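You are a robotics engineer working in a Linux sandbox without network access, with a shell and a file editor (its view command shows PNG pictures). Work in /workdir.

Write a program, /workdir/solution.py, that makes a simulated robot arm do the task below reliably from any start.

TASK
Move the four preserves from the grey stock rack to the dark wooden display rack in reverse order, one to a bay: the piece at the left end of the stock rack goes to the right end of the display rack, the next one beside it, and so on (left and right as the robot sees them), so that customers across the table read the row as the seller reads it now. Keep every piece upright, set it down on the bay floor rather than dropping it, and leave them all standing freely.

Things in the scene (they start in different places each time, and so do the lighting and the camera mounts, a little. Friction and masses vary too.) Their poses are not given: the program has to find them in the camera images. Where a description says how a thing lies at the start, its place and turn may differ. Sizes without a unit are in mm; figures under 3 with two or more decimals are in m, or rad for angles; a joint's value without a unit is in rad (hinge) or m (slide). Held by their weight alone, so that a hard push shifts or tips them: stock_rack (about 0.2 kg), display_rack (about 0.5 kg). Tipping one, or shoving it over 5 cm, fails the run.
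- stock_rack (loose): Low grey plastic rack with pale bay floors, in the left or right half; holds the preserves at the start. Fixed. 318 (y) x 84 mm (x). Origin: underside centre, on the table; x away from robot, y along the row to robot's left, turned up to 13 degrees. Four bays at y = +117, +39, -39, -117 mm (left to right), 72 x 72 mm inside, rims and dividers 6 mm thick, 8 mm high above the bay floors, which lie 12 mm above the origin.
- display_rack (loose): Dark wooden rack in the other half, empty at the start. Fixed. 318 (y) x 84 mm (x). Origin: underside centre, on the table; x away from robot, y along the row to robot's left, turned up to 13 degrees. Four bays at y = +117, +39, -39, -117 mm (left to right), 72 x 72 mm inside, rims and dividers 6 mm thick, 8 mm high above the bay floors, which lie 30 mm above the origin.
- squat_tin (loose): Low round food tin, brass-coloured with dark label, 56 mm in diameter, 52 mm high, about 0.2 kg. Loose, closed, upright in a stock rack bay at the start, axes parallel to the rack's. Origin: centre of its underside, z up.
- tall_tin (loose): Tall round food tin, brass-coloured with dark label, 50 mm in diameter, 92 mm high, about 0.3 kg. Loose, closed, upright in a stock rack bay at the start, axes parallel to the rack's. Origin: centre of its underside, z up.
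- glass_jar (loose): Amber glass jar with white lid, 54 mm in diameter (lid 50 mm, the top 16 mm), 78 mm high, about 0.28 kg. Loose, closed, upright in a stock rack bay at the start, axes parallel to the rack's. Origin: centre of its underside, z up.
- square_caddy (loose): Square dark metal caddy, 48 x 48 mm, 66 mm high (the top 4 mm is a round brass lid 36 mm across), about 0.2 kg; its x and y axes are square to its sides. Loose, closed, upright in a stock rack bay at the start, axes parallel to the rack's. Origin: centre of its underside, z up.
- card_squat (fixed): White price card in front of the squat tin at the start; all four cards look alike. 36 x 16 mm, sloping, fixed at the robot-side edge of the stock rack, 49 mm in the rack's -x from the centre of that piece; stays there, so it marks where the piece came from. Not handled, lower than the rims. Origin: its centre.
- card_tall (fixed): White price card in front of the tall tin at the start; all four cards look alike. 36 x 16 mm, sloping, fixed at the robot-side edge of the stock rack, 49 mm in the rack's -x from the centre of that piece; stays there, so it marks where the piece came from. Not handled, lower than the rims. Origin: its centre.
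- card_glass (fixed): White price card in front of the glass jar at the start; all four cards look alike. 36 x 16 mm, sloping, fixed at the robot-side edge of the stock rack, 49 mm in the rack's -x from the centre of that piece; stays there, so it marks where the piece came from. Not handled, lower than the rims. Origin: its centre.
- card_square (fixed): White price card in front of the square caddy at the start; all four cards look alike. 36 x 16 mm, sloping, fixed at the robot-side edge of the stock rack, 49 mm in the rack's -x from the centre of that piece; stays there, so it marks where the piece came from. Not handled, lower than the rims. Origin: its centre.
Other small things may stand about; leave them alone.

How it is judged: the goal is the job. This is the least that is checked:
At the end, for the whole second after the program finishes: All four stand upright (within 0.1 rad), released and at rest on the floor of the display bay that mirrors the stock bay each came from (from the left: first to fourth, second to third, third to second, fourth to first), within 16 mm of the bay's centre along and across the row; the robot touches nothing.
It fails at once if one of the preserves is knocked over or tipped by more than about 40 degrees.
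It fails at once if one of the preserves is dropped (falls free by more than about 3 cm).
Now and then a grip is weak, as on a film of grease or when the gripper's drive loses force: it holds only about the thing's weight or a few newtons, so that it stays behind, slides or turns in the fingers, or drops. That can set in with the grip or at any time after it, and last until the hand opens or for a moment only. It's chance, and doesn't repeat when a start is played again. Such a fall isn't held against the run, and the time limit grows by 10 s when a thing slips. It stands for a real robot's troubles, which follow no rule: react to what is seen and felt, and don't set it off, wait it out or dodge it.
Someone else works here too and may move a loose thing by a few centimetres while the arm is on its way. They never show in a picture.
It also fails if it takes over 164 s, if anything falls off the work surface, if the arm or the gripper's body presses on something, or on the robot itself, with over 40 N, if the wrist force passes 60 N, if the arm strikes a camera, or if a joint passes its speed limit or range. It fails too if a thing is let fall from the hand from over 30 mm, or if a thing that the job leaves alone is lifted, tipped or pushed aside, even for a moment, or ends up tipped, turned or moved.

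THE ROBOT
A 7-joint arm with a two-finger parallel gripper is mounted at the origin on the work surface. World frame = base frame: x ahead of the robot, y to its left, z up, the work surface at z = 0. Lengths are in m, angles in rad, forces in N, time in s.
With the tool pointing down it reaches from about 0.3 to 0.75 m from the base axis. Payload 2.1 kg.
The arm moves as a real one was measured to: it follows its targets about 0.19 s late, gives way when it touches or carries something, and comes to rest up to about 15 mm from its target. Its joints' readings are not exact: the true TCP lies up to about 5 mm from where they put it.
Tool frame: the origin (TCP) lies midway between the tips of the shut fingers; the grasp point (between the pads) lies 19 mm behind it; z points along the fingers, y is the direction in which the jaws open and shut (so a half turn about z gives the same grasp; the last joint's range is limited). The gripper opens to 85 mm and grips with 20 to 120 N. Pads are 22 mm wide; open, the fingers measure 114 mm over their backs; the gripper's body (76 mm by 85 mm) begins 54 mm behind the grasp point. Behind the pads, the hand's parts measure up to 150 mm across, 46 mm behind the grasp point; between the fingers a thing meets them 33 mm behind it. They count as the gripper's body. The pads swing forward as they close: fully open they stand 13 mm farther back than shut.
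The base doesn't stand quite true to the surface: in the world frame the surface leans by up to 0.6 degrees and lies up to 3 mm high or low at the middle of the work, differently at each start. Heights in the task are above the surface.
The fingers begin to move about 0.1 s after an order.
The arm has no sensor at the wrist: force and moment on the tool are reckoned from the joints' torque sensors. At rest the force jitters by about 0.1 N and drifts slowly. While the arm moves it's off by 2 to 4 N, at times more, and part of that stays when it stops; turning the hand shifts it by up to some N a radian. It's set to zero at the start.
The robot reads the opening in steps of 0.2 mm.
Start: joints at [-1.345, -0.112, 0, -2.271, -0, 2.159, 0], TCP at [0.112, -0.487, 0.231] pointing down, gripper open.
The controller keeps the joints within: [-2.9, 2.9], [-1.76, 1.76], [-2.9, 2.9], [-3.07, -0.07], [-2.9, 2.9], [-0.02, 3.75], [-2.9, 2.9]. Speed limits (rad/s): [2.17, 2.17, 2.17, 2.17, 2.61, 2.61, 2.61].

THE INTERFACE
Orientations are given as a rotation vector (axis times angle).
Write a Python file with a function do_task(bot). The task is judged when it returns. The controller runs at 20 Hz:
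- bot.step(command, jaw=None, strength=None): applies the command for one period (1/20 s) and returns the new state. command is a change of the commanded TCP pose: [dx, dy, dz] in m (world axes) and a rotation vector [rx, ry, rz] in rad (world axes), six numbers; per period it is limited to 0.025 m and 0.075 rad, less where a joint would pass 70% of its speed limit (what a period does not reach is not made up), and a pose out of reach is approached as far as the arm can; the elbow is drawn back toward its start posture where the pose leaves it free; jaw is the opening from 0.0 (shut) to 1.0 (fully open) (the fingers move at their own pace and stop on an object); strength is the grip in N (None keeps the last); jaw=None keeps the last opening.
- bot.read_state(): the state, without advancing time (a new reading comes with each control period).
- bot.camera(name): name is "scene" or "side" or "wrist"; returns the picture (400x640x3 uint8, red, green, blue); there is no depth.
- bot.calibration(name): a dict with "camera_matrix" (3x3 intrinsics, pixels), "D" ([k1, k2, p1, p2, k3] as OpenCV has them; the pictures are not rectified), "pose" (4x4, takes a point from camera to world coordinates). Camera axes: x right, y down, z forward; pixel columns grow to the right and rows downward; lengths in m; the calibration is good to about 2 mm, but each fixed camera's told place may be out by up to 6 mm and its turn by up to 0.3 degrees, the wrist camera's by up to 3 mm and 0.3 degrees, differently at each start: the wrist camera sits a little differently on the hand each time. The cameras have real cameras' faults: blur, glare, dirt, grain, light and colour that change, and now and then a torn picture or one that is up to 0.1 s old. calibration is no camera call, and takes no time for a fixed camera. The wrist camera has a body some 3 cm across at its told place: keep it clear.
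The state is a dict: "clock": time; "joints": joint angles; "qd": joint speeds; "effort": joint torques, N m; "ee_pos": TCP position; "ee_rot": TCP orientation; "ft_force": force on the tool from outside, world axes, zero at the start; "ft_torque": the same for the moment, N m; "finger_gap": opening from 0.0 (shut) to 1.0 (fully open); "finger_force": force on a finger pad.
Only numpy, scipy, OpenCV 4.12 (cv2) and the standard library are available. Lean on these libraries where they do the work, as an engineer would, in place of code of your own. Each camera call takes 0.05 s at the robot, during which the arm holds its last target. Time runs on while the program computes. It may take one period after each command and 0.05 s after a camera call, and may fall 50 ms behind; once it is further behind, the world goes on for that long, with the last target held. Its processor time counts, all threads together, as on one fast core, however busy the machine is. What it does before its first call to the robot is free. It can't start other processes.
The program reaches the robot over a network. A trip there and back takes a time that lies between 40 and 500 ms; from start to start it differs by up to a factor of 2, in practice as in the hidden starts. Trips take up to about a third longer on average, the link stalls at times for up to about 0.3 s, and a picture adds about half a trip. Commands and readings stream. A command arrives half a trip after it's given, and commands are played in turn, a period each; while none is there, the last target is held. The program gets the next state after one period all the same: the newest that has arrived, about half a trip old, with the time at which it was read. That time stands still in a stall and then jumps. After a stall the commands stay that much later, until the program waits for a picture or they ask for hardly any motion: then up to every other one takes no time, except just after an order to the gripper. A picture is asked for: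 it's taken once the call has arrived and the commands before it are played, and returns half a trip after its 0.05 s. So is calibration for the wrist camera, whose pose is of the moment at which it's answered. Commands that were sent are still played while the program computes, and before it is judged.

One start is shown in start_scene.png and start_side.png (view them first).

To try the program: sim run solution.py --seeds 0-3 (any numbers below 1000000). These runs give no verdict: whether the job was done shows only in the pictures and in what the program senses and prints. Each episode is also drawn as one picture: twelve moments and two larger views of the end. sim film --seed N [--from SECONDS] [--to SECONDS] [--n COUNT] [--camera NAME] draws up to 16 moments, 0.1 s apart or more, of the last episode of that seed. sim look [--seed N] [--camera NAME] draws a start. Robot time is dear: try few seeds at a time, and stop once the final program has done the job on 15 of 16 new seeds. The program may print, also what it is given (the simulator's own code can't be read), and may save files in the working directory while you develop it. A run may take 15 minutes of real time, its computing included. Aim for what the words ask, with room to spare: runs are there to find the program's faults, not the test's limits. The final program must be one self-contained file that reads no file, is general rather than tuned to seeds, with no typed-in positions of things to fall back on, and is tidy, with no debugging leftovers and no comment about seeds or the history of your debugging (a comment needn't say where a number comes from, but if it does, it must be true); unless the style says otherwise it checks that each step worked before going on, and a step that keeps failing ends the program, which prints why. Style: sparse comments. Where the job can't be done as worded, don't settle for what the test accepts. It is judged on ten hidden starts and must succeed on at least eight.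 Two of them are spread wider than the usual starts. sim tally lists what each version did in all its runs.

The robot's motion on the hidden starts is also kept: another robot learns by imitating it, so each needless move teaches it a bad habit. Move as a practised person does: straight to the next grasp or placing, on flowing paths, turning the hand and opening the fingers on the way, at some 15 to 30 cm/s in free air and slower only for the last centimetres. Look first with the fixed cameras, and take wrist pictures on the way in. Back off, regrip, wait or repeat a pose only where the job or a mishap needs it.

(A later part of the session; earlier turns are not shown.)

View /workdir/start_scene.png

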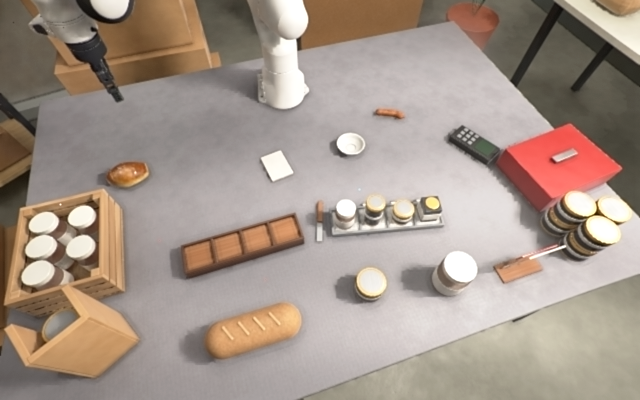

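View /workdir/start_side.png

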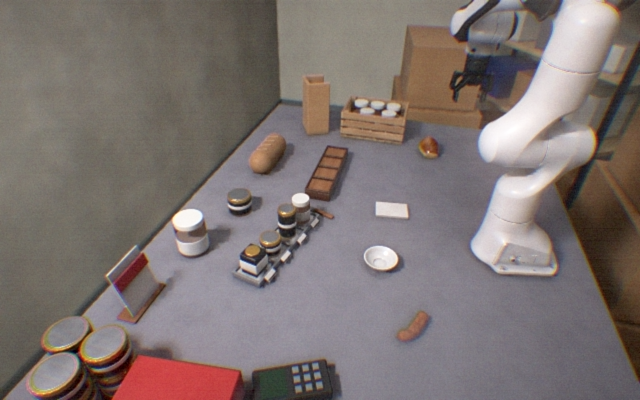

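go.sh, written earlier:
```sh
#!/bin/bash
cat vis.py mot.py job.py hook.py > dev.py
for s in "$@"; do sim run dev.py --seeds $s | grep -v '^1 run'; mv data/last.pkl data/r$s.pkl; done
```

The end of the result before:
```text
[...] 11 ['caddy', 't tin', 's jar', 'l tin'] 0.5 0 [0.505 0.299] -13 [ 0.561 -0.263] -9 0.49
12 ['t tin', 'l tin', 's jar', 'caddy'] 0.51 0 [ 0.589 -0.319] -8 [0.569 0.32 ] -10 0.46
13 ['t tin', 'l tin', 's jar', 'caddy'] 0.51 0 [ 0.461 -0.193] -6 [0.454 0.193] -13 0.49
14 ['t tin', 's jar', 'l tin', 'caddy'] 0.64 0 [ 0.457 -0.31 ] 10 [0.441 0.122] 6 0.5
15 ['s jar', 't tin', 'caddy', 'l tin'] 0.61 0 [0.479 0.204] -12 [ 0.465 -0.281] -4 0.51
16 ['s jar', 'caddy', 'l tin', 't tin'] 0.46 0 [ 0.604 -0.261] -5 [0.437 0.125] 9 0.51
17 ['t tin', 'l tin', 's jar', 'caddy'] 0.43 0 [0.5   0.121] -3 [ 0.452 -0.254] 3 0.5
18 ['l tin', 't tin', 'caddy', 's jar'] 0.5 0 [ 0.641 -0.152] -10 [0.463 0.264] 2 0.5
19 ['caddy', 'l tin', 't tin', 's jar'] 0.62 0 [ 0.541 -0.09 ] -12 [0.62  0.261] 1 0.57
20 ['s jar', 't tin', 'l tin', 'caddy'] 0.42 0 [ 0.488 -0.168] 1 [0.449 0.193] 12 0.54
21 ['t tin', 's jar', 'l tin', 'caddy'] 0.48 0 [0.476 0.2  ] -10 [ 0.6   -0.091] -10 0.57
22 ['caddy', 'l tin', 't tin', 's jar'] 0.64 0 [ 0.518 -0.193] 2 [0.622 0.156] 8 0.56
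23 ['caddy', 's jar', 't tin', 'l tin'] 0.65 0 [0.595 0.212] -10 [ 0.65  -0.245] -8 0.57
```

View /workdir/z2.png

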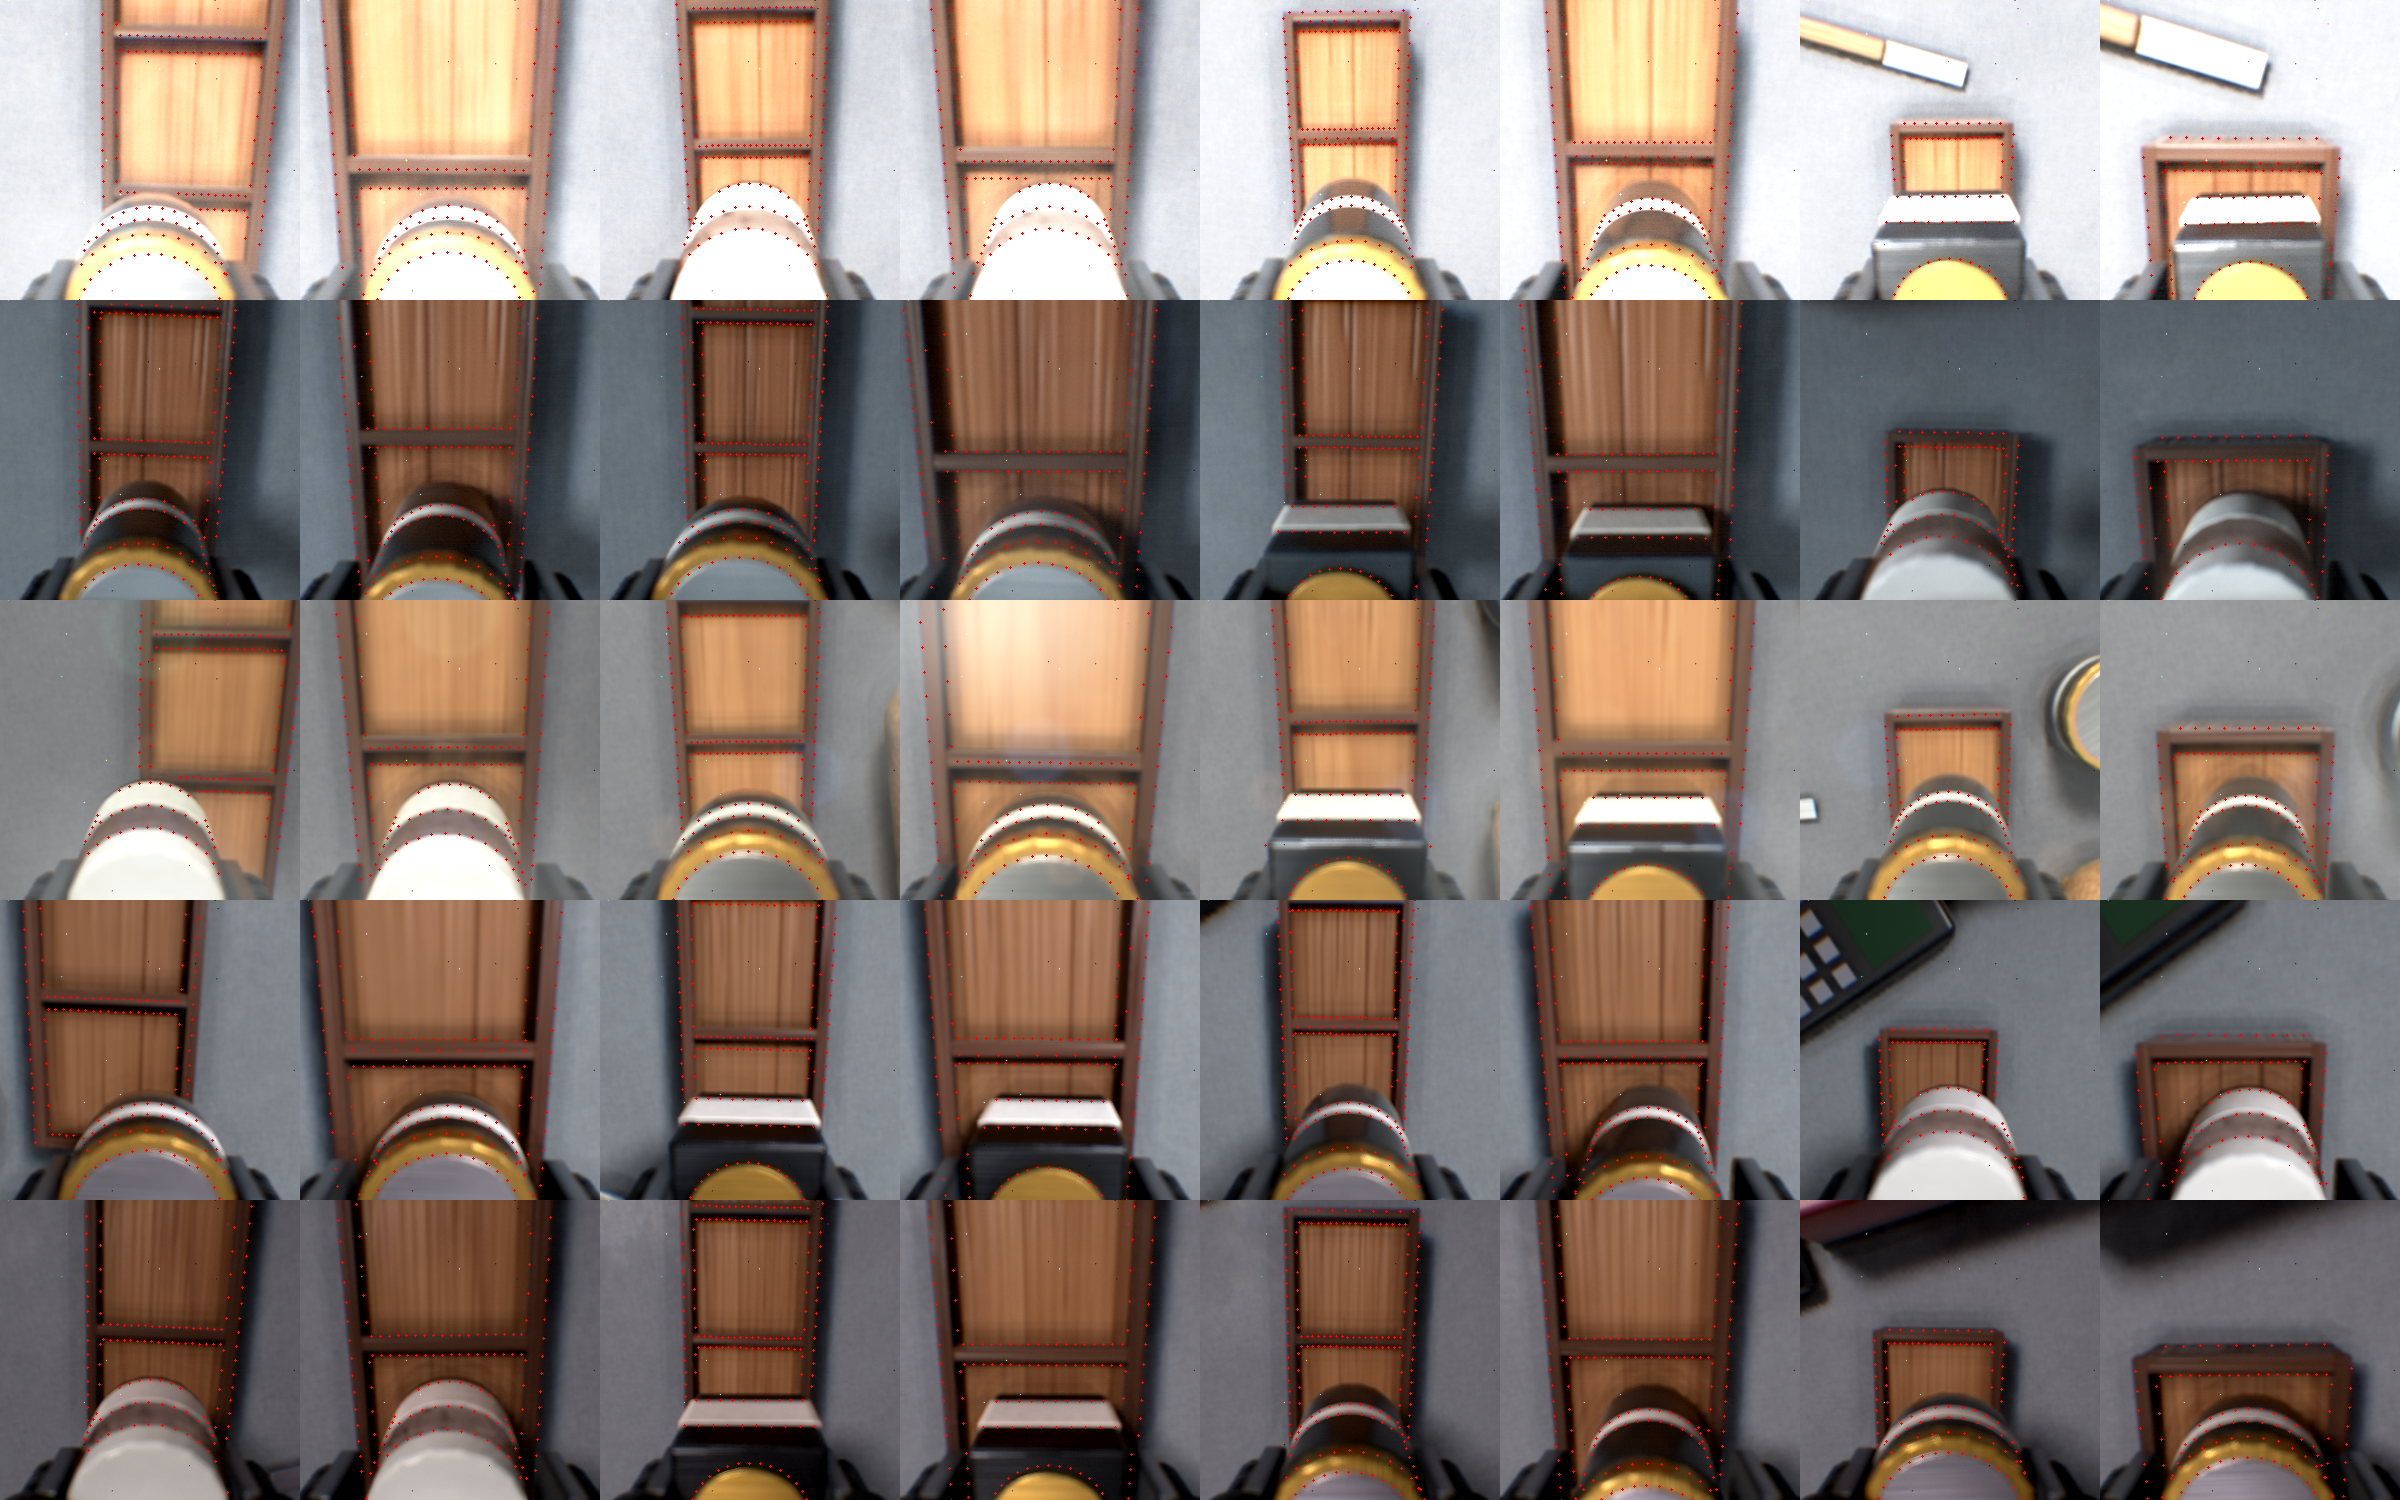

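```bash
cd /workdir; python3 - <<'E'
s=open('vis.py').read()
s=s.replace('''

def shift_grid''','''
    def fit_shadows(self, rack, things, others):
        """Tells the rims' shadows from the rims, which would otherwise bias the bays' centres."""
        for axis in (1, 0):
            shifts = np.arange(-0.007, 0.0071, 0.0005)[:, None] * rack.pose[:3, axis]
            fits = []
            for rack.shade[axis] in (-0.006, -0.004, -0.0025, 0.0, 0.0025, 0.004, 0.006):
                points, normals, steps = self.outline([rack], [*things[1:], *others])
                if len(points) < 8:
                    return 0.0
                total = self.response(self.project(points + shifts[:, None]), normals, steps)[0].sum(1)
                fits.append((total.max(), rack.shade[axis], total.argmax()))
            _, rack.shade[axis], best = max(fits)
            for thing in things:
                thing.pose = pose_of(shifts[best]) @ thing.pose
        return self.refine(things, others, UPRIGHT, (3,))


def shift_grid''')
s=s.replace('''        if eye[2] > kind.height:
''','''        if eye[2] > kind.height:
''')
open('vis.py','w').write(s)
s=open('job.py').read()
a=s.index("            near = shift_grid(0.004");b=s.index("        D('  final'")
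s=s[:a]+"            score = view.fit_shadows(rack, things, held)\n"+s[b:]
s=s.replace('''(8, 5, 3)) + 0.05, piece.pose)]
        if fits[0][0] < 0.75:
''','''(8, 5, 3)) + 0.1, piece.pose)]
        if fits[0][0] < 0.8:
            expected = len(view.outline([piece])[0])
''').replace('''                fits.append((view.refine([piece], (), LOOSE * [1, 1, 1, 1, 0.2, 0.2], (6, 3)), piece.pose))
''','''                score = view.refine([piece], (), LOOSE * [1, 1, 1, 0.5, 0.2, 0.2], (6, 3))
                fits.append((score * min(1, len(view.outline([piece])[0]) / max(expected, 1)), piece.pose))
''').replace("        if score < 0.35:\n            piece.pose = start\n            return False","        if score < 0.42:\n            piece.pose = start\n            return False")
open('job.py','w').write(s)
E
python3 t6.py 0 1 2 3 5 | cut -c1-220
```

View /workdir/z.png

```text
left to right: squat tin, glass jar, tall tin, square caddy
0 t tin 0.63 t0.06 z 19.8 | t0.07 0.70 [ 1.3 -0.1 -1.9  1.7 -1.9] 0.78 [ 550.4 -165.8    6.2] [-2.5  6. ] | t0.11 0.63 [-0.4  1.1  2.2 -4.1 -0.4] 0.68 [ 548.5 -165.2    3.9] [-2.5  6. ] | [ 4.7 -2.2 -3. ]
0 s jar 0.61 t0.05 z 20.4 | t0.12 0.61 [ 0.3  2.9  2.   8.1 -4.7] 0.79 [ 549.  -163.2    5.6] [-2.5  6. ] | t0.11 0.58 [ 0.1 -0.  -0.5  2.8  1.1] 0.75 [ 548.7 -165.2    4.4] [-2.5  6. ] | [6.  0.5 1.4]
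0 l tin 0.79 t0.06 z 19.2 | t0.09 0.79 [ 1.   1.3 -1.1  5.3 -2.2] 0.74 [ 547.2 -163.7    6. ] [-2.5  6. ] | t0.07 0.76 [ 0.   0.3  3.2  2.7 -1.6] 0.81 [ 546.1 -164.8    0.8] [0. 6.] | [ 4.6 -1.6  1. ]
0 caddy 0.77 t0.05 z 17.0 | t0.07 0.76 [ 0.6  3.6  3.9 21.1  0.8] 0.79 [ 545.4 -164.7    0.1] [0. 6.] | t0.13 0.60 [0.4 0.5 2.2 4.3 0.2] 0.73 [ 544.1 -164.7    0.8] [0. 6.] | [ 4.4 -0.2  4.9]
left to right: tall tin, squat tin, square caddy, glass jar
1 l tin 0.95 t0.06 z  9.3 | t0.07 0.83 [-1.5  2.3  2.5  2.4 -1.8] 0.79 [635.6 307.4   1.9] [-4.   2.5] | t0.06 0.83 [-0.6 -0.9  1.8 24.7 -3.2] 0.73 [633.7 308.5  -3.9] [-4.   2.5] | [  2.6 -10.3  -1.8]
1 t tin 0.96 t0.06 z 10.5 | t0.08 0.87 [-2.2  0.4  1.5 -4.  -0.2] 0.78 [633.5 308.2   3. ] [-6.   2.5] | t0.06 0.83 [-0.1  0.2  2.6  8.9 -4. ] 0.69 [630.9 309.4  -3. ] [-4.   2.5] | [ 3.4 -5.9 -1.1]
1 caddy 0.88 t0.05 z 11.9 | t0.08 0.81 [-2.1  0.5 -1.7  5.1 -0.4] 0.65 [631.9 311.    4. ] [-6.  4.] | t0.13 0.69 [-0.1 -0.2  2.9 13.2 -1.7] 0.72 [628.5 310.5  -5.3] [-6.   2.5] | [ 3.5 -2.5  1.3]
1 s jar 0.90 t0.04 z  5.8 | t0.12 0.68 [-2.4 -0.1  6.   0.7  2.1] 0.81 [632.2 306.    2.3] [-6.  0.] | t0.12 0.69 [-0.1  0.3  4.6  7.6  1.2] 0.60 [626.7 309.9  -3.6] [-6.  0.] | [ 4.8 -5.1  0.1]
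left to right: glass jar, squat tin, square caddy, tall tin
2 s jar 0.82 t0.05 z 12.6 | t0.07 0.85 [  2.1   3.5   3.2  12.3 -10.3] 0.75 [ 666.5 -154.4    2.1] [-2.5  6. ] | t0.06 0.81 [-0.1  0.4  3.2 13.5 -6.5] 0.78 [ 663.7 -154.8   -7.1] [0. 6.] | [ 2.5 -4.5  1.1]
2 t tin 0.96 t0.06 z  8.9 | t0.08 0.91 [ 0.9  3.5  5.2  3.4 -2.3] 0.82 [ 665.  -150.9   -0.9] [0. 6.] | t0.06 0.87 [-0.3  0.5  2.9  5.4 -1.4] 0.76 [ 661.7 -154.4   -5.3] [0. 6.] | [ 1.7 -2.3 -0.1]
2 caddy 0.91 t0.06 z 10.1 | t0.07 0.80 [ 1.1  4.2  6.9 11.2 -2.4] 0.80 [ 663.6 -151.5   -0.2] [0. 6.] | t0.13 0.70 [-0.3 -0.1  2.5 13.3 -3.3] 0.75 [ 660.3 -152.4   -6.8] [0. 6.] | [ 2.3 -1.8  2.4]
2 l tin 0.88 t0.05 z  6.2 | t0.09 0.87 [ 1.   2.8  5.6 13.9 -7.2] 0.80 [ 661.2 -152.6   -0.7] [0. 6.] | t0.09 0.86 [-0.9 -0.2  2.1 13.  -6.9] 0.78 [ 659.1 -152.1   -4.2] [0. 6.] | [ 1.  -6.2  0.5]
left to right: squat tin, square caddy, tall tin, glass jar
3 t tin 0.93 t0.07 z  9.3 | t0.09 0.89 [ 0.1  1.4  1.7 -2.7  1. ] 0.72 [471.3 300.8  -6.8] [0. 4.] | t0.07 0.88 [-0.4 -0.4  0.5  6.9  2.8] 0.75 [472.1 302.3   0.9] [2.5 4. ] | [ 3.4 -7.9 -2.9]
3 caddy 0.85 t0.08 z 12.5 | t0.09 0.86 [ 0.5  1.8  1.  14.  -3.6] 0.72 [472.2 303.4   2.2] [2.5 6. ] | t0.08 0.71 [ 0.3  0.2  1.7 12.5 -2.7] 0.71 [469.9 302.8  -0.6] [2.5 4. ] | [ 5.4 -4.1 -0.1]
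3 l tin 0.95 t0.07 z  5.7 | t0.11 0.83 [-0.2 -0.5  5.6 -4.1  0.3] 0.77 [471.  303.    4.8] [2.5 4. ] | t0.09 0.83 [-0.2 -1.   1.2 11.8 -5.3] 0.73 [468.5 303.7   1.6] [2.5 4. ] | [ 7.7 -5.7 -2.1]
3 s jar 0.83 t0.06 z  8.8 | t0.11 0.74 [ 0.   0.7  2.6  3.  -2.3] 0.80 [468.9 302.4   1.6] [2.5 4. ] | t0.10 0.73 [ 0.8 -0.2  2.1 12.  -3.4] 0.69 [466.1 304.2   0.7] [2.5 4. ] | [ 8.5 -4.9  0.5]
left to right: glass jar, square caddy, tall tin, squat tin
5 s jar 0.91 t0.06 z  8.8 | t0.09 0.78 [ 1.4  3.2  2.7  9.3 -5.3] 0.82 [565.3 334.    2.1] [-2.5  4. ] | t0.14 0.70 [-0.   0.2  1.9 16.  -4.7] 0.82 [563.2 336.2  -0.2] [-2.5  4. ] | [ 1.3 -4.4 -0.7]
5 caddy 0.92 t0.08 z  4.2 | t0.11 0.78 [ 1.4  3.8  9.9  1.5 -0.6] 0.80 [563.4 337.3   5.2] [-2.5  4. ] | t0.17 0.63 [-0.   0.3  1.6  3.4 -0.9] 0.75 [561.  337.2   1.4] [-2.5  4. ] | [ 3.1 -3.2  1.4]
5 l tin 0.94 t0.07 z  5.2 | t0.12 0.78 [ 0.8 -0.2  3.6  7.1 -4.4] 0.81 [562.4 336.4   4.9] [-2.5  2.5] | t0.10 0.79 [-0.4 -0.5  2.6 21.5 -8.1] 0.71 [559.9 337.9   0.8] [-2.5  4. ] | [ 5.3 -7.6 -1.3]
5 t tin 0.83 t0.06 z  2.8 | t0.11 0.86 [ 0.8  1.1  5.5  0.4 -2.1] 0.84 [558.9 337.1   3. ] [-2.5  2.5] | t0.10 0.85 [-0.2 -0.2  1.9  7.2 -4.3] 0.66 [556.3 337.6   0.9] [-2.5  2.5] | [ 1.9 -3.7 -1.2]
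```

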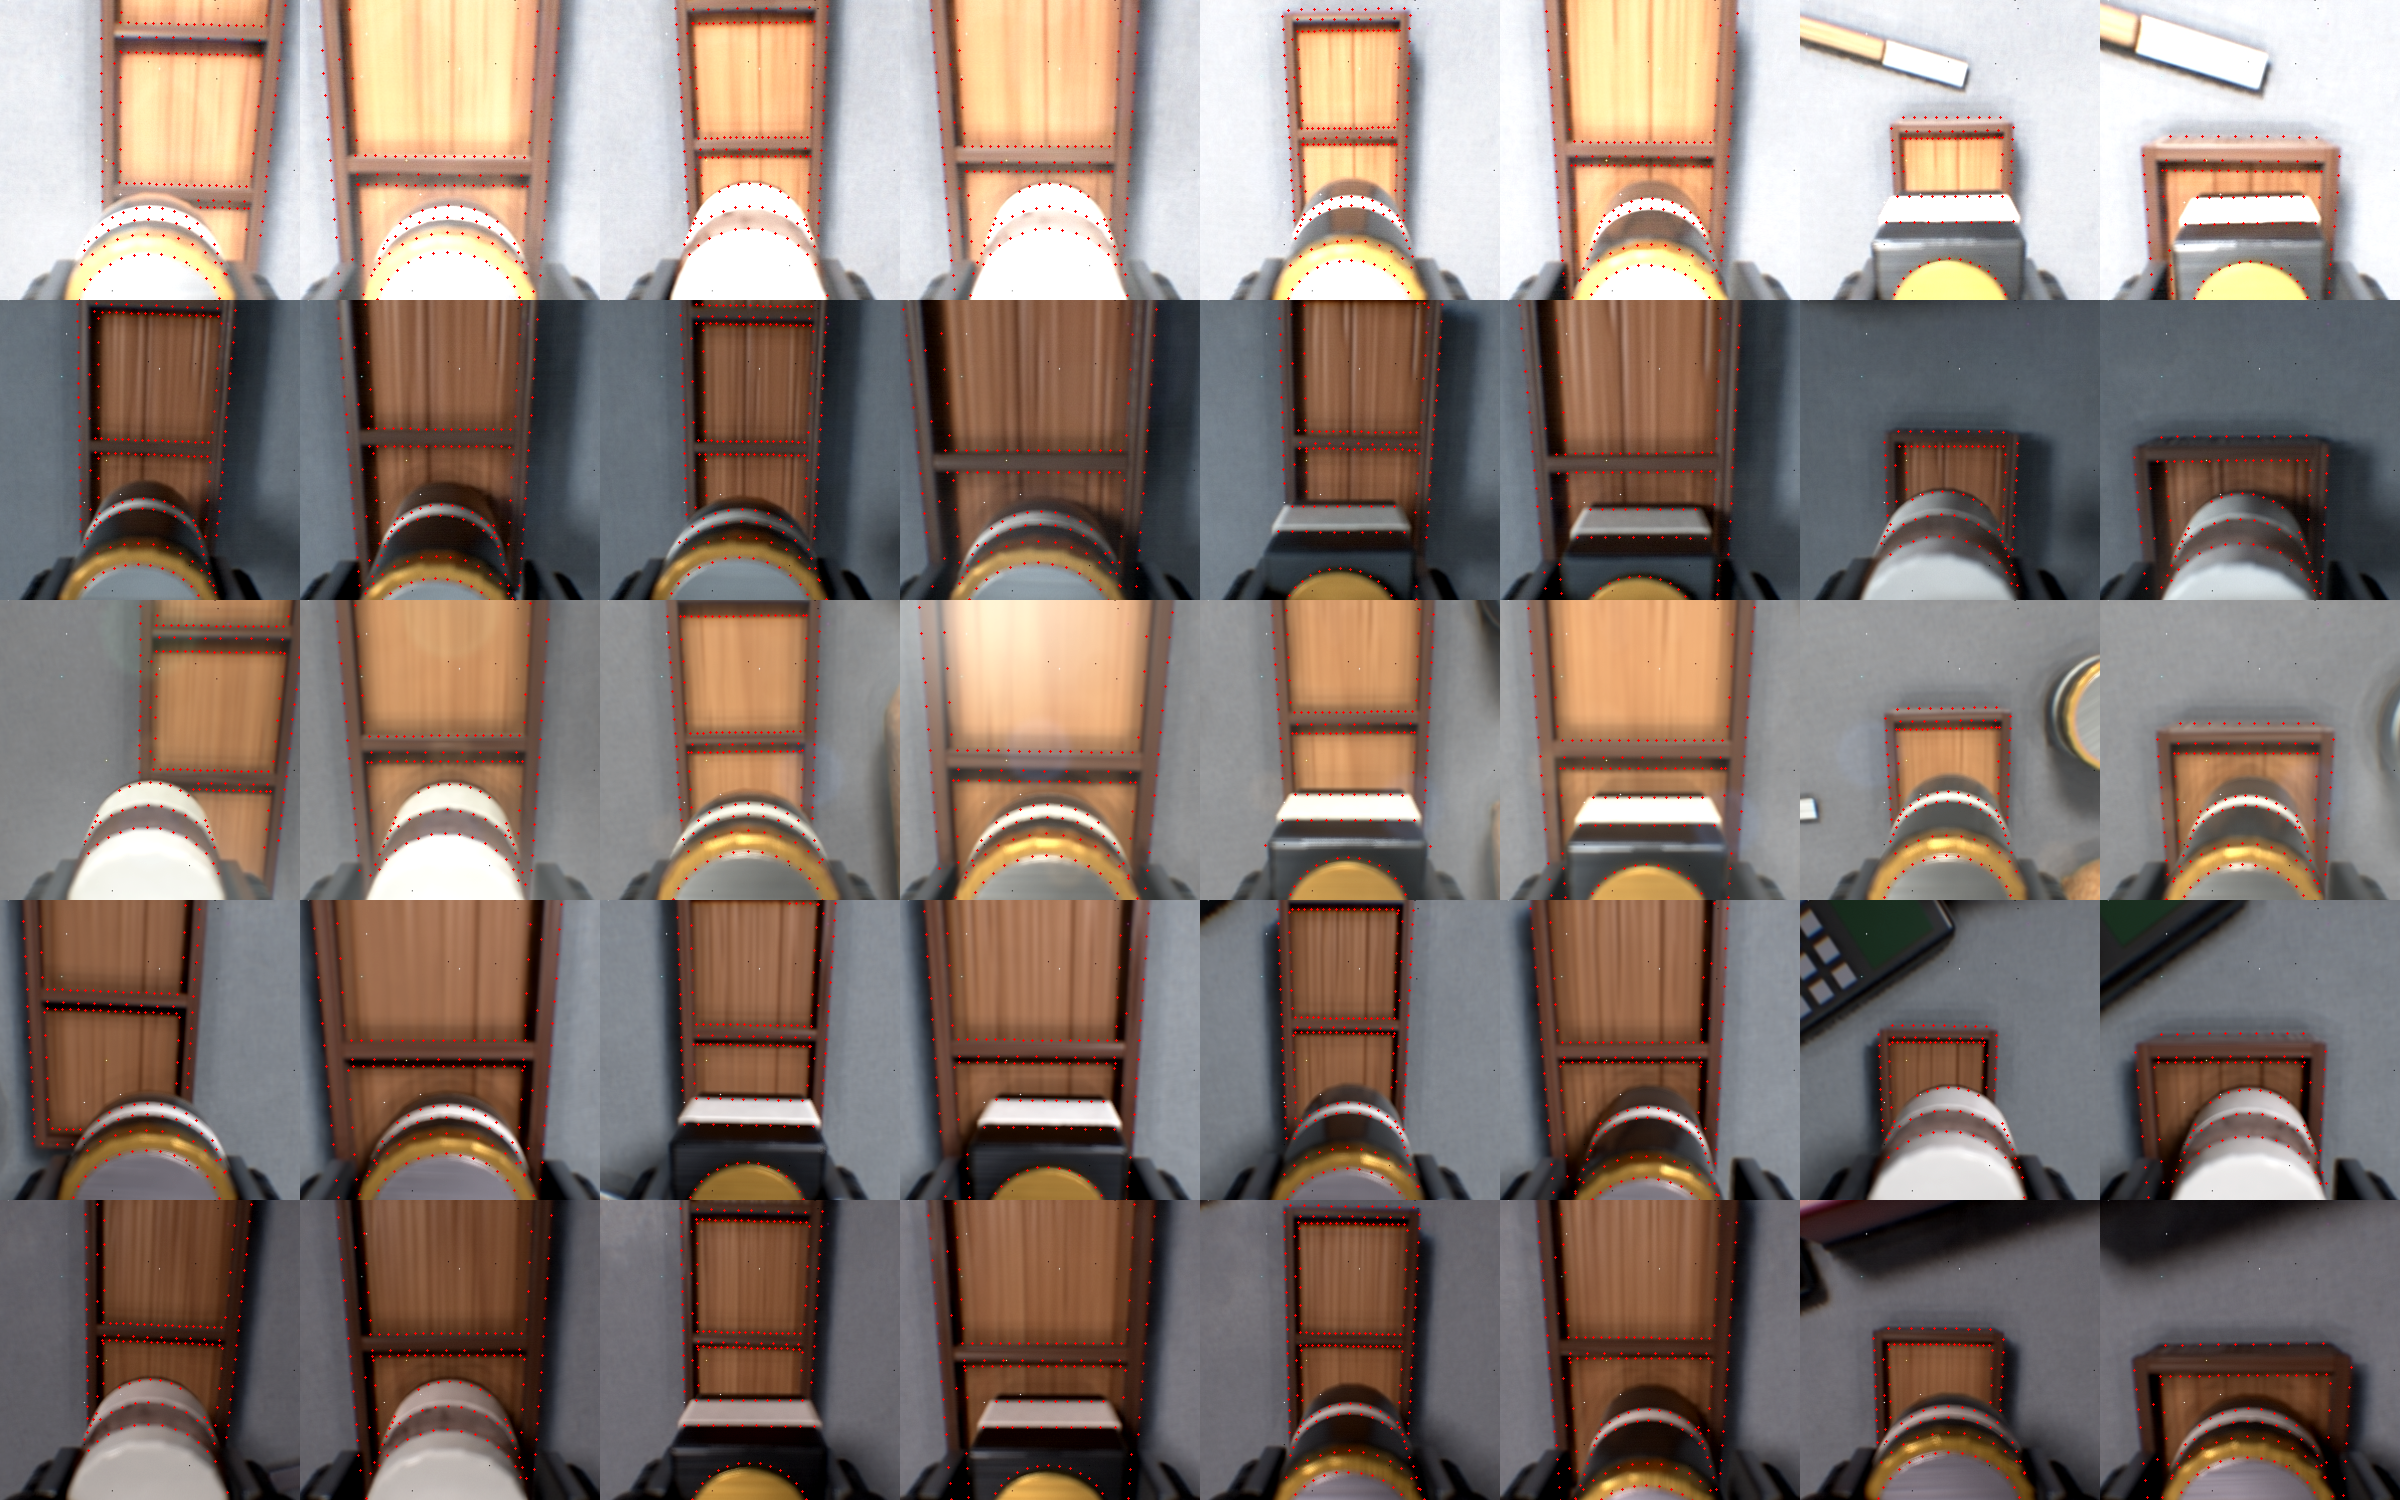

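```bash
cd /workdir; python3 - <<'E'
s=open('job.py').read()
a=s.index("    def run(self)");b=s.index("    def others(")
s=s[:a]+'''    def run(self):
        for index, piece in enumerate(self.pieces):
            self.transfer(piece, 3 - index)
        arm = self.arm
        arm.move(at_height(arm.target, self.skyline(arm.target, arm.target) + 0.04))
        arm.hold(4)
        print("all four stand in the display rack")
        v=arm.look('scene');v.search([self.display],self.pieces,shift_grid(.02,.002));D('END',v.refine([self.display],self.pieces,FLAT,(2,2)),self.display.pose[:3,3]*1e3,self.d0[:3,3]*1e3)
        for i,p in enumerate(self.pieces):
            p.pose=self.display.bay(3-i);v.search([p],self.others(p),shift_grid(.012,.001));D('  end',v.refine([p],self.others(p),FLAT,(2,2)),to_local(self.display.bay(3-i),p.pose[:3,3])*1e3)

    def transfer(self, piece, bay):
        lost = False
        for _ in range(TRIES):
            try:
                if lost or not self.look_at(piece):
                    self.find_fallen(piece)
                lost = False
                if self.support[piece] is self.display and self.seated(piece, bay):
                    return
                if self.pick(piece) and self.place(piece, bay):
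                    return
            except Slipped:
                print(f"the {piece.name} slipped out of the fingers")
                piece.pose = at_height(self.arm.pose @ HAND_DOWN, self.display.floor)
                self.support[piece], lost = None, True
                self.arm.stop()
        raise Failure(f"the {piece.name} was not placed in {TRIES} tries")

'''+s[b:]
s=s.replace("        self.in_hand = None\n","        self.in_hand = self.taken_at = None\n        self.d0=self.display.pose\n")
s=s.replace("def travel(self, above, load=0.0):","def travel(self, above, load=0.0, until=None):")
s=s.replace('''        arm.move(hover, via, turn_within=(0.2, 0.9))
        arm.hold(3)
''','''        if not arm.move(hover, via, turn_within=(0.2, 0.9), until=until):
            return False
        arm.hold(3)
        return True
''')
s=s.replace('''    def find_standing(self, piece):
        """Looks down on a piece and updates its pose."""
        others, support = self.others(piece), self.support[piece]
        for reach in (0.008, 0.03, 0.06):
''','''    def look_at(self, piece):
        """Goes over a standing piece and updates its pose; False if it is not there."""
        self.travel(grasp_of(piece))
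        others, support = self.others(piece), self.support[piece]
        for reach in (0.008, 0.02):
''')
s=s.replace("score > 0.35 and all","score > 0.45 and all")
a=s.index("    def pick(");b=s.index("        arm.rebase()\n        grasp")
s=s[:a]+'''    def support_at(self, point):
        for rack in (self.stock, self.display):
            if (np.abs(to_local(rack.pose, point)[:2]) < RACK_HALF).all():
                return rack
        return None

    def search_area(self, view, piece, centre, reach):
        """The best agreement and pose for the piece standing anywhere near a point."""
        others, yaw = self.others(piece), yaw_of(self.display.pose)
        turns = np.radians([0, -15, 15, -30, 30, 45]) if piece.kind.square else (0.0,)
        fits = []
        for point in centre + shift_grid(reach, 0.06):
            for rack in {self.support_at(point + shift) for shift in shift_grid(0.03, 0.03)}:
                level = rack.pose[2, 3] + rack.floor if rack else 0.0
                piece.pose = pose_of([*point[:2], level], yaw)
                score = view.search([piece], others, shift_grid(0.03, 0.003), turns)
                if all(apart(piece.pose, other.pose) > 0.04 for other in others):
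                    fits.append((score, piece.pose))
        best = [(0.0, piece.pose)]
        for _, piece.pose in sorted(fits, key=lambda fit: -fit[0])[:4]:
            view.search([piece], others, shift_grid(0.004, 0.002, np.arange(-2, 4) * 0.004))
            score = view.refine([piece], others, LOOSE * [1, 1, 1, 0.5, 0.5, 1], (5, 3))
            best.append((score * min(1, len(view.outline([piece], others)[0]) / 40), piece.pose))
        return max(best, key=lambda fit: fit[0])

    def find_fallen(self, piece):
        """Looks for a piece that is not where it should be, and ends above it."""
        arm, spot = self.arm, piece.pose
        self.support[piece] = None
        for _ in range(3):
            self.travel(grasp_of(piece), 0.02)
            arm.release()
            view = arm.look("wrist")
            score, piece.pose = self.search_area(view, piece, spot[:3, 3], 0.12)
            D('fallen',score,piece.pose[:3,3]*1e3,tilt_of(piece.pose),spot[:3,3]*1e3);DV(view,[piece])
            if score > 0.55:
                self.support[piece] = self.support_at(piece.pose[:3, 3])
                self.choose_grip_direction(piece)
                if apart(piece.pose, arm.target) < 0.04 or self.look_at(piece):
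                    return
            else:
                view = arm.look("scene")
                score, piece.pose = self.search_area(view, piece, spot[:3, 3], 0.3)
                D('fallen scene',score,piece.pose[:3,3]*1e3);DV(view,[piece]);DV(arm.look('side'),[piece])
                if score < 0.4:
                    break
            spot = piece.pose = pose_of(piece.pose[:3, 3], yaw_of(spot))
        raise Failure(f"the {piece.name} is not found standing")

    def choose_grip_direction(self, piece):
        """Turns the piece's frame so that the fingers come down clear of other things."""
        centre, options = piece.pose[:3, 3], []
        row = yaw_of((self.support[piece] or self.display).pose)
        turns = np.arange(-2, 3) * np.pi / 2 if piece.kind.square else row - yaw_of(piece.pose) + np.radians(np.arange(-90, 91, 15))
        for turn in turns:
            pose = piece.pose @ pose_of([0, 0, 0], turn)
            if abs(np.arctan2(centre[1], centre[0]) + np.pi / 2 - yaw_of(pose)) > 2.75:
                continue
            fingers = to_world(pose, [[x, 0, 0] for x in (-0.06, -0.04, 0.04, 0.06)])
            room = [np.linalg.norm((fingers - other.pose[:3, 3])[:, :2], axis=1).min() - other.kind.radius
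                    for other in self.others(piece)]
            if self.support[piece] is not self.display:
                room.append((np.abs(to_local(self.display.pose, fingers)[:, :2]) - RACK_HALF).max(1).min())
            options.append((min(0.03, *room) - 0.005 * abs(yaw_of(pose) - row), pose))
        piece.pose = max(options, key=lambda option: option[0])[1]

    def pick(self, piece):
        arm = self.arm
'''+s[b:]
a=s.index("        for _ in range(2):\n            gripped");b=s.index("    def find_held(")
s=s[:a]+'''        return self.grip(piece)

    def grip(self, piece):
        arm = self.arm
        for _ in range(3):
            gripped = arm.grip(2 * piece.kind.radius)
            D('gripped',gripped,arm.gap*1e3,arm.state['finger_force'],difference(arm.pose,grasp_of(piece))*1e3,arm.state['ft_force'])
            if gripped:
                self.taken_at = arm.target
                self.in_hand = np.linalg.inv(arm.pose) @ piece.pose
                self.in_hand[1, 3] = 0.0
                del self.support[piece]
                return True
            print(f"no firm grip on the {piece.name}")
            missed = abs(arm.gap - 2 * piece.kind.radius) > 0.006
            arm.release()
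            if missed:
                break
        return False

'''+s[b:]
a=s.index("    def seated(");b=s.index("def do_task")
s=s[:a]+'''    def seated(self, piece, bay):
        offset = to_local(self.display.bay(bay), piece.pose[:3, 3])
        room = BAY_HALF - piece.kind.radius + 0.002
        D('seated?',offset*1e3,tilt_of(piece.pose))
        return np.abs(offset[:2]).max() < room and tilt_of(piece.pose) < 0.1

    def see_piece_and_bay(self, piece, reach, looks=3):
        for _ in range(looks):
            view = self.arm.look("wrist")
            held = self.find_held(view, piece)
            if self.track(view, self.display, [piece], reach) and held:
                return True
        return False

    def carry(self, piece, bay):
        """Takes the piece over its bay; if the grip fails while it is lifted, takes it anew."""
        arm = self.arm
        for _ in range(TRIES):
            if self.travel(self.placing_pose(bay), self.in_hand[2, 3],
                           lambda: not arm.firm and apart(arm.target, self.taken_at) < 0.01):
                return True
            print(f"the grip on the {piece.name} has gone weak")
            self.descend(self.taken_at, self.taken_at[2, 3] + 0.04, 0.008)
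            arm.hold(4)
            arm.release()
            self.support[piece] = self.support_at(piece.pose[:3, 3])
            if not self.grip(piece):
                break
        return False

    def place(self, piece, bay):
        arm = self.arm
        if not self.carry(piece, bay):
            return False
        for _ in range(TRIES):
            if not self.see_piece_and_bay(piece, 0.05):
                arm.hold(2)
                raise Failure(f"the {piece.name} and the display rack were not both seen")
            arm.rebase()
            goal = self.placing_pose(bay)
            if self.descend(raised(goal, -0.003), arm.target[2, 3] - 0.008, 0.015):
                landed = arm.touch_down(goal[2, 3] - 0.013)
                if landed and arm.pose[2, 3] < goal[2, 3] + 0.006:
                    break
            else:
                landed = True
                arm.stop()
            D('check',landed,difference(arm.pose,goal)*1e3,arm.force)
            if self.see_piece_and_bay(piece, 0.02) and self.seated(piece, bay):
                if landed or piece.pose[2, 3] < self.display.bay(bay)[2, 3] + 0.003:
                    break
            print(f"the {piece.name} did not come down in its bay")
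            self.travel(self.placing_pose(bay), self.in_hand[2, 3])
        else:
            raise Failure(f"the {piece.name} does not go into its bay")
        D('touch',difference(arm.pose,goal)*1e3,arm.force)
        arm.held_gap = None
        arm.hold(4, jaw=1.0)
        level = self.display.pose[2, 3]
        placed = self.see_piece_and_bay(piece, 0.015, 1) and self.seated(piece, bay)
        for thing in (self.display, *(p for p in self.support if self.support[p] is self.display)):
            thing.pose = at_height(thing.pose, level + (thing is not self.display) * self.display.floor)
        piece.pose = pose_of([*piece.pose[:2, 3], level + self.display.floor], yaw_of(self.display.pose))
        self.support[piece] = self.display
        arm.release()
        return placed


'''+s[b:]
s=s.replace("            arm.retract()\n","            arm.stop()\n").replace("TRIES = 4","TRIES = 5")
open('job.py','w').write(s)
s=open('mot.py').read()
a=s.index("    def retract(");b=s.index("    def grip(")
s=s[:a]+'''    def stop(self):
        """Halts, and takes back what is left of a descent."""
        self.target = at_height(self.target, max(self.target[2, 3], self.pose[2, 3]))
        self.hold(3, jaw=1.0 if self.held_gap is None else None)

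    def touch_down(self, lowest):
        """Lets the arm arrive, then creeps down until the load is taken from the hand."""
        free = np.median(self.forces[-8:-2], axis=0)
        for period in range(80):
            if self.force[2] - free[2] > 2.8:
                return True
            if self.pose[2, 3] < lowest:
                break
            if period < self.delay - 2:
                self.step(learn=SIDEWAYS)
            else:
                self.step(raised(self.target, -0.006 / max(7, self.delay)))
        return False

'''+s[b:]
s=s.replace('''    @property
    def force(''','''    @property
    def firm(self):
        return self.state["finger_force"] > 0.6 * GRIP_FORCE

    @property
    def force(''').replace('if self.state["finger_force"] > 0.6 * GRIP_FORCE and before','if self.firm and before').replace("GRASP_DEPTH = 0.038","GRASP_DEPTH = 0.037")
open('mot.py','w').write(s)
s=open('hook.py').read()
s=s.replace('''        r=s.b.step(c,**k);''','''        if k.get('jaw')==0: s.n=getattr(s,'n',0)+1;s.t=0
        s.t=getattr(s,'t',0)+1
        if DROP and getattr(s,'n',0) in DROP:
            if s.t==DROP[s.n]: k={'jaw':s.b.read_state()['finger_gap']+.06};print('INDUCED DROP',s.b.read_state()['ee_pos'])
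            if s.t==DROP[s.n]+4 and 'jaw' not in k: k={'jaw':0.}
        r=s.b.step(c,**k);''')
open('hook.py','w').write(s)
E
sed -i 's/^cat vis.py.*/cat vis.py mot.py job.py hook.py > dev.py; echo "DROP=${DROP:-None}" >> dev.py/' go.sh
DROP='{1:45,3:45}' ./go.sh 6 | grep -v 'track\|final'
```

```text
seed 6: ran (13.3 s, 0.82 s of it while the program computed)
  peaks (forces smoothed over 0.04 s; joint_speed as a share of its limit): {'wrist_N': 7.1, 'joint_speed': 0.42}
  printed:
    left to right: squat tin, tall tin, square caddy, glass jar
    5.6 piece squat tin 0.86 [0.,-0.2,-0.3,0.,-0.,0.] 16.51
    7.2 gripped True 54.71 54.14 [-0.9,1.6,3.1,0.1,7.5,-1.7] [-0.,-1.,-0.1]
    INDUCED DROP [0.55983637 0.22479462 0.14722271]
    the squat tin slipped out of the fingers
    11.1 fallen 0.33 [620.3,-65.9,-4.] 0.02 [555.4,55.3,30.]
    11.7 fallen scene 0.17 [781.7,-14.2,8.7]
    stopped: the squat tin is not found standing
seed 6 drawn, picture: /workdir/pics/film_35_6.png
```

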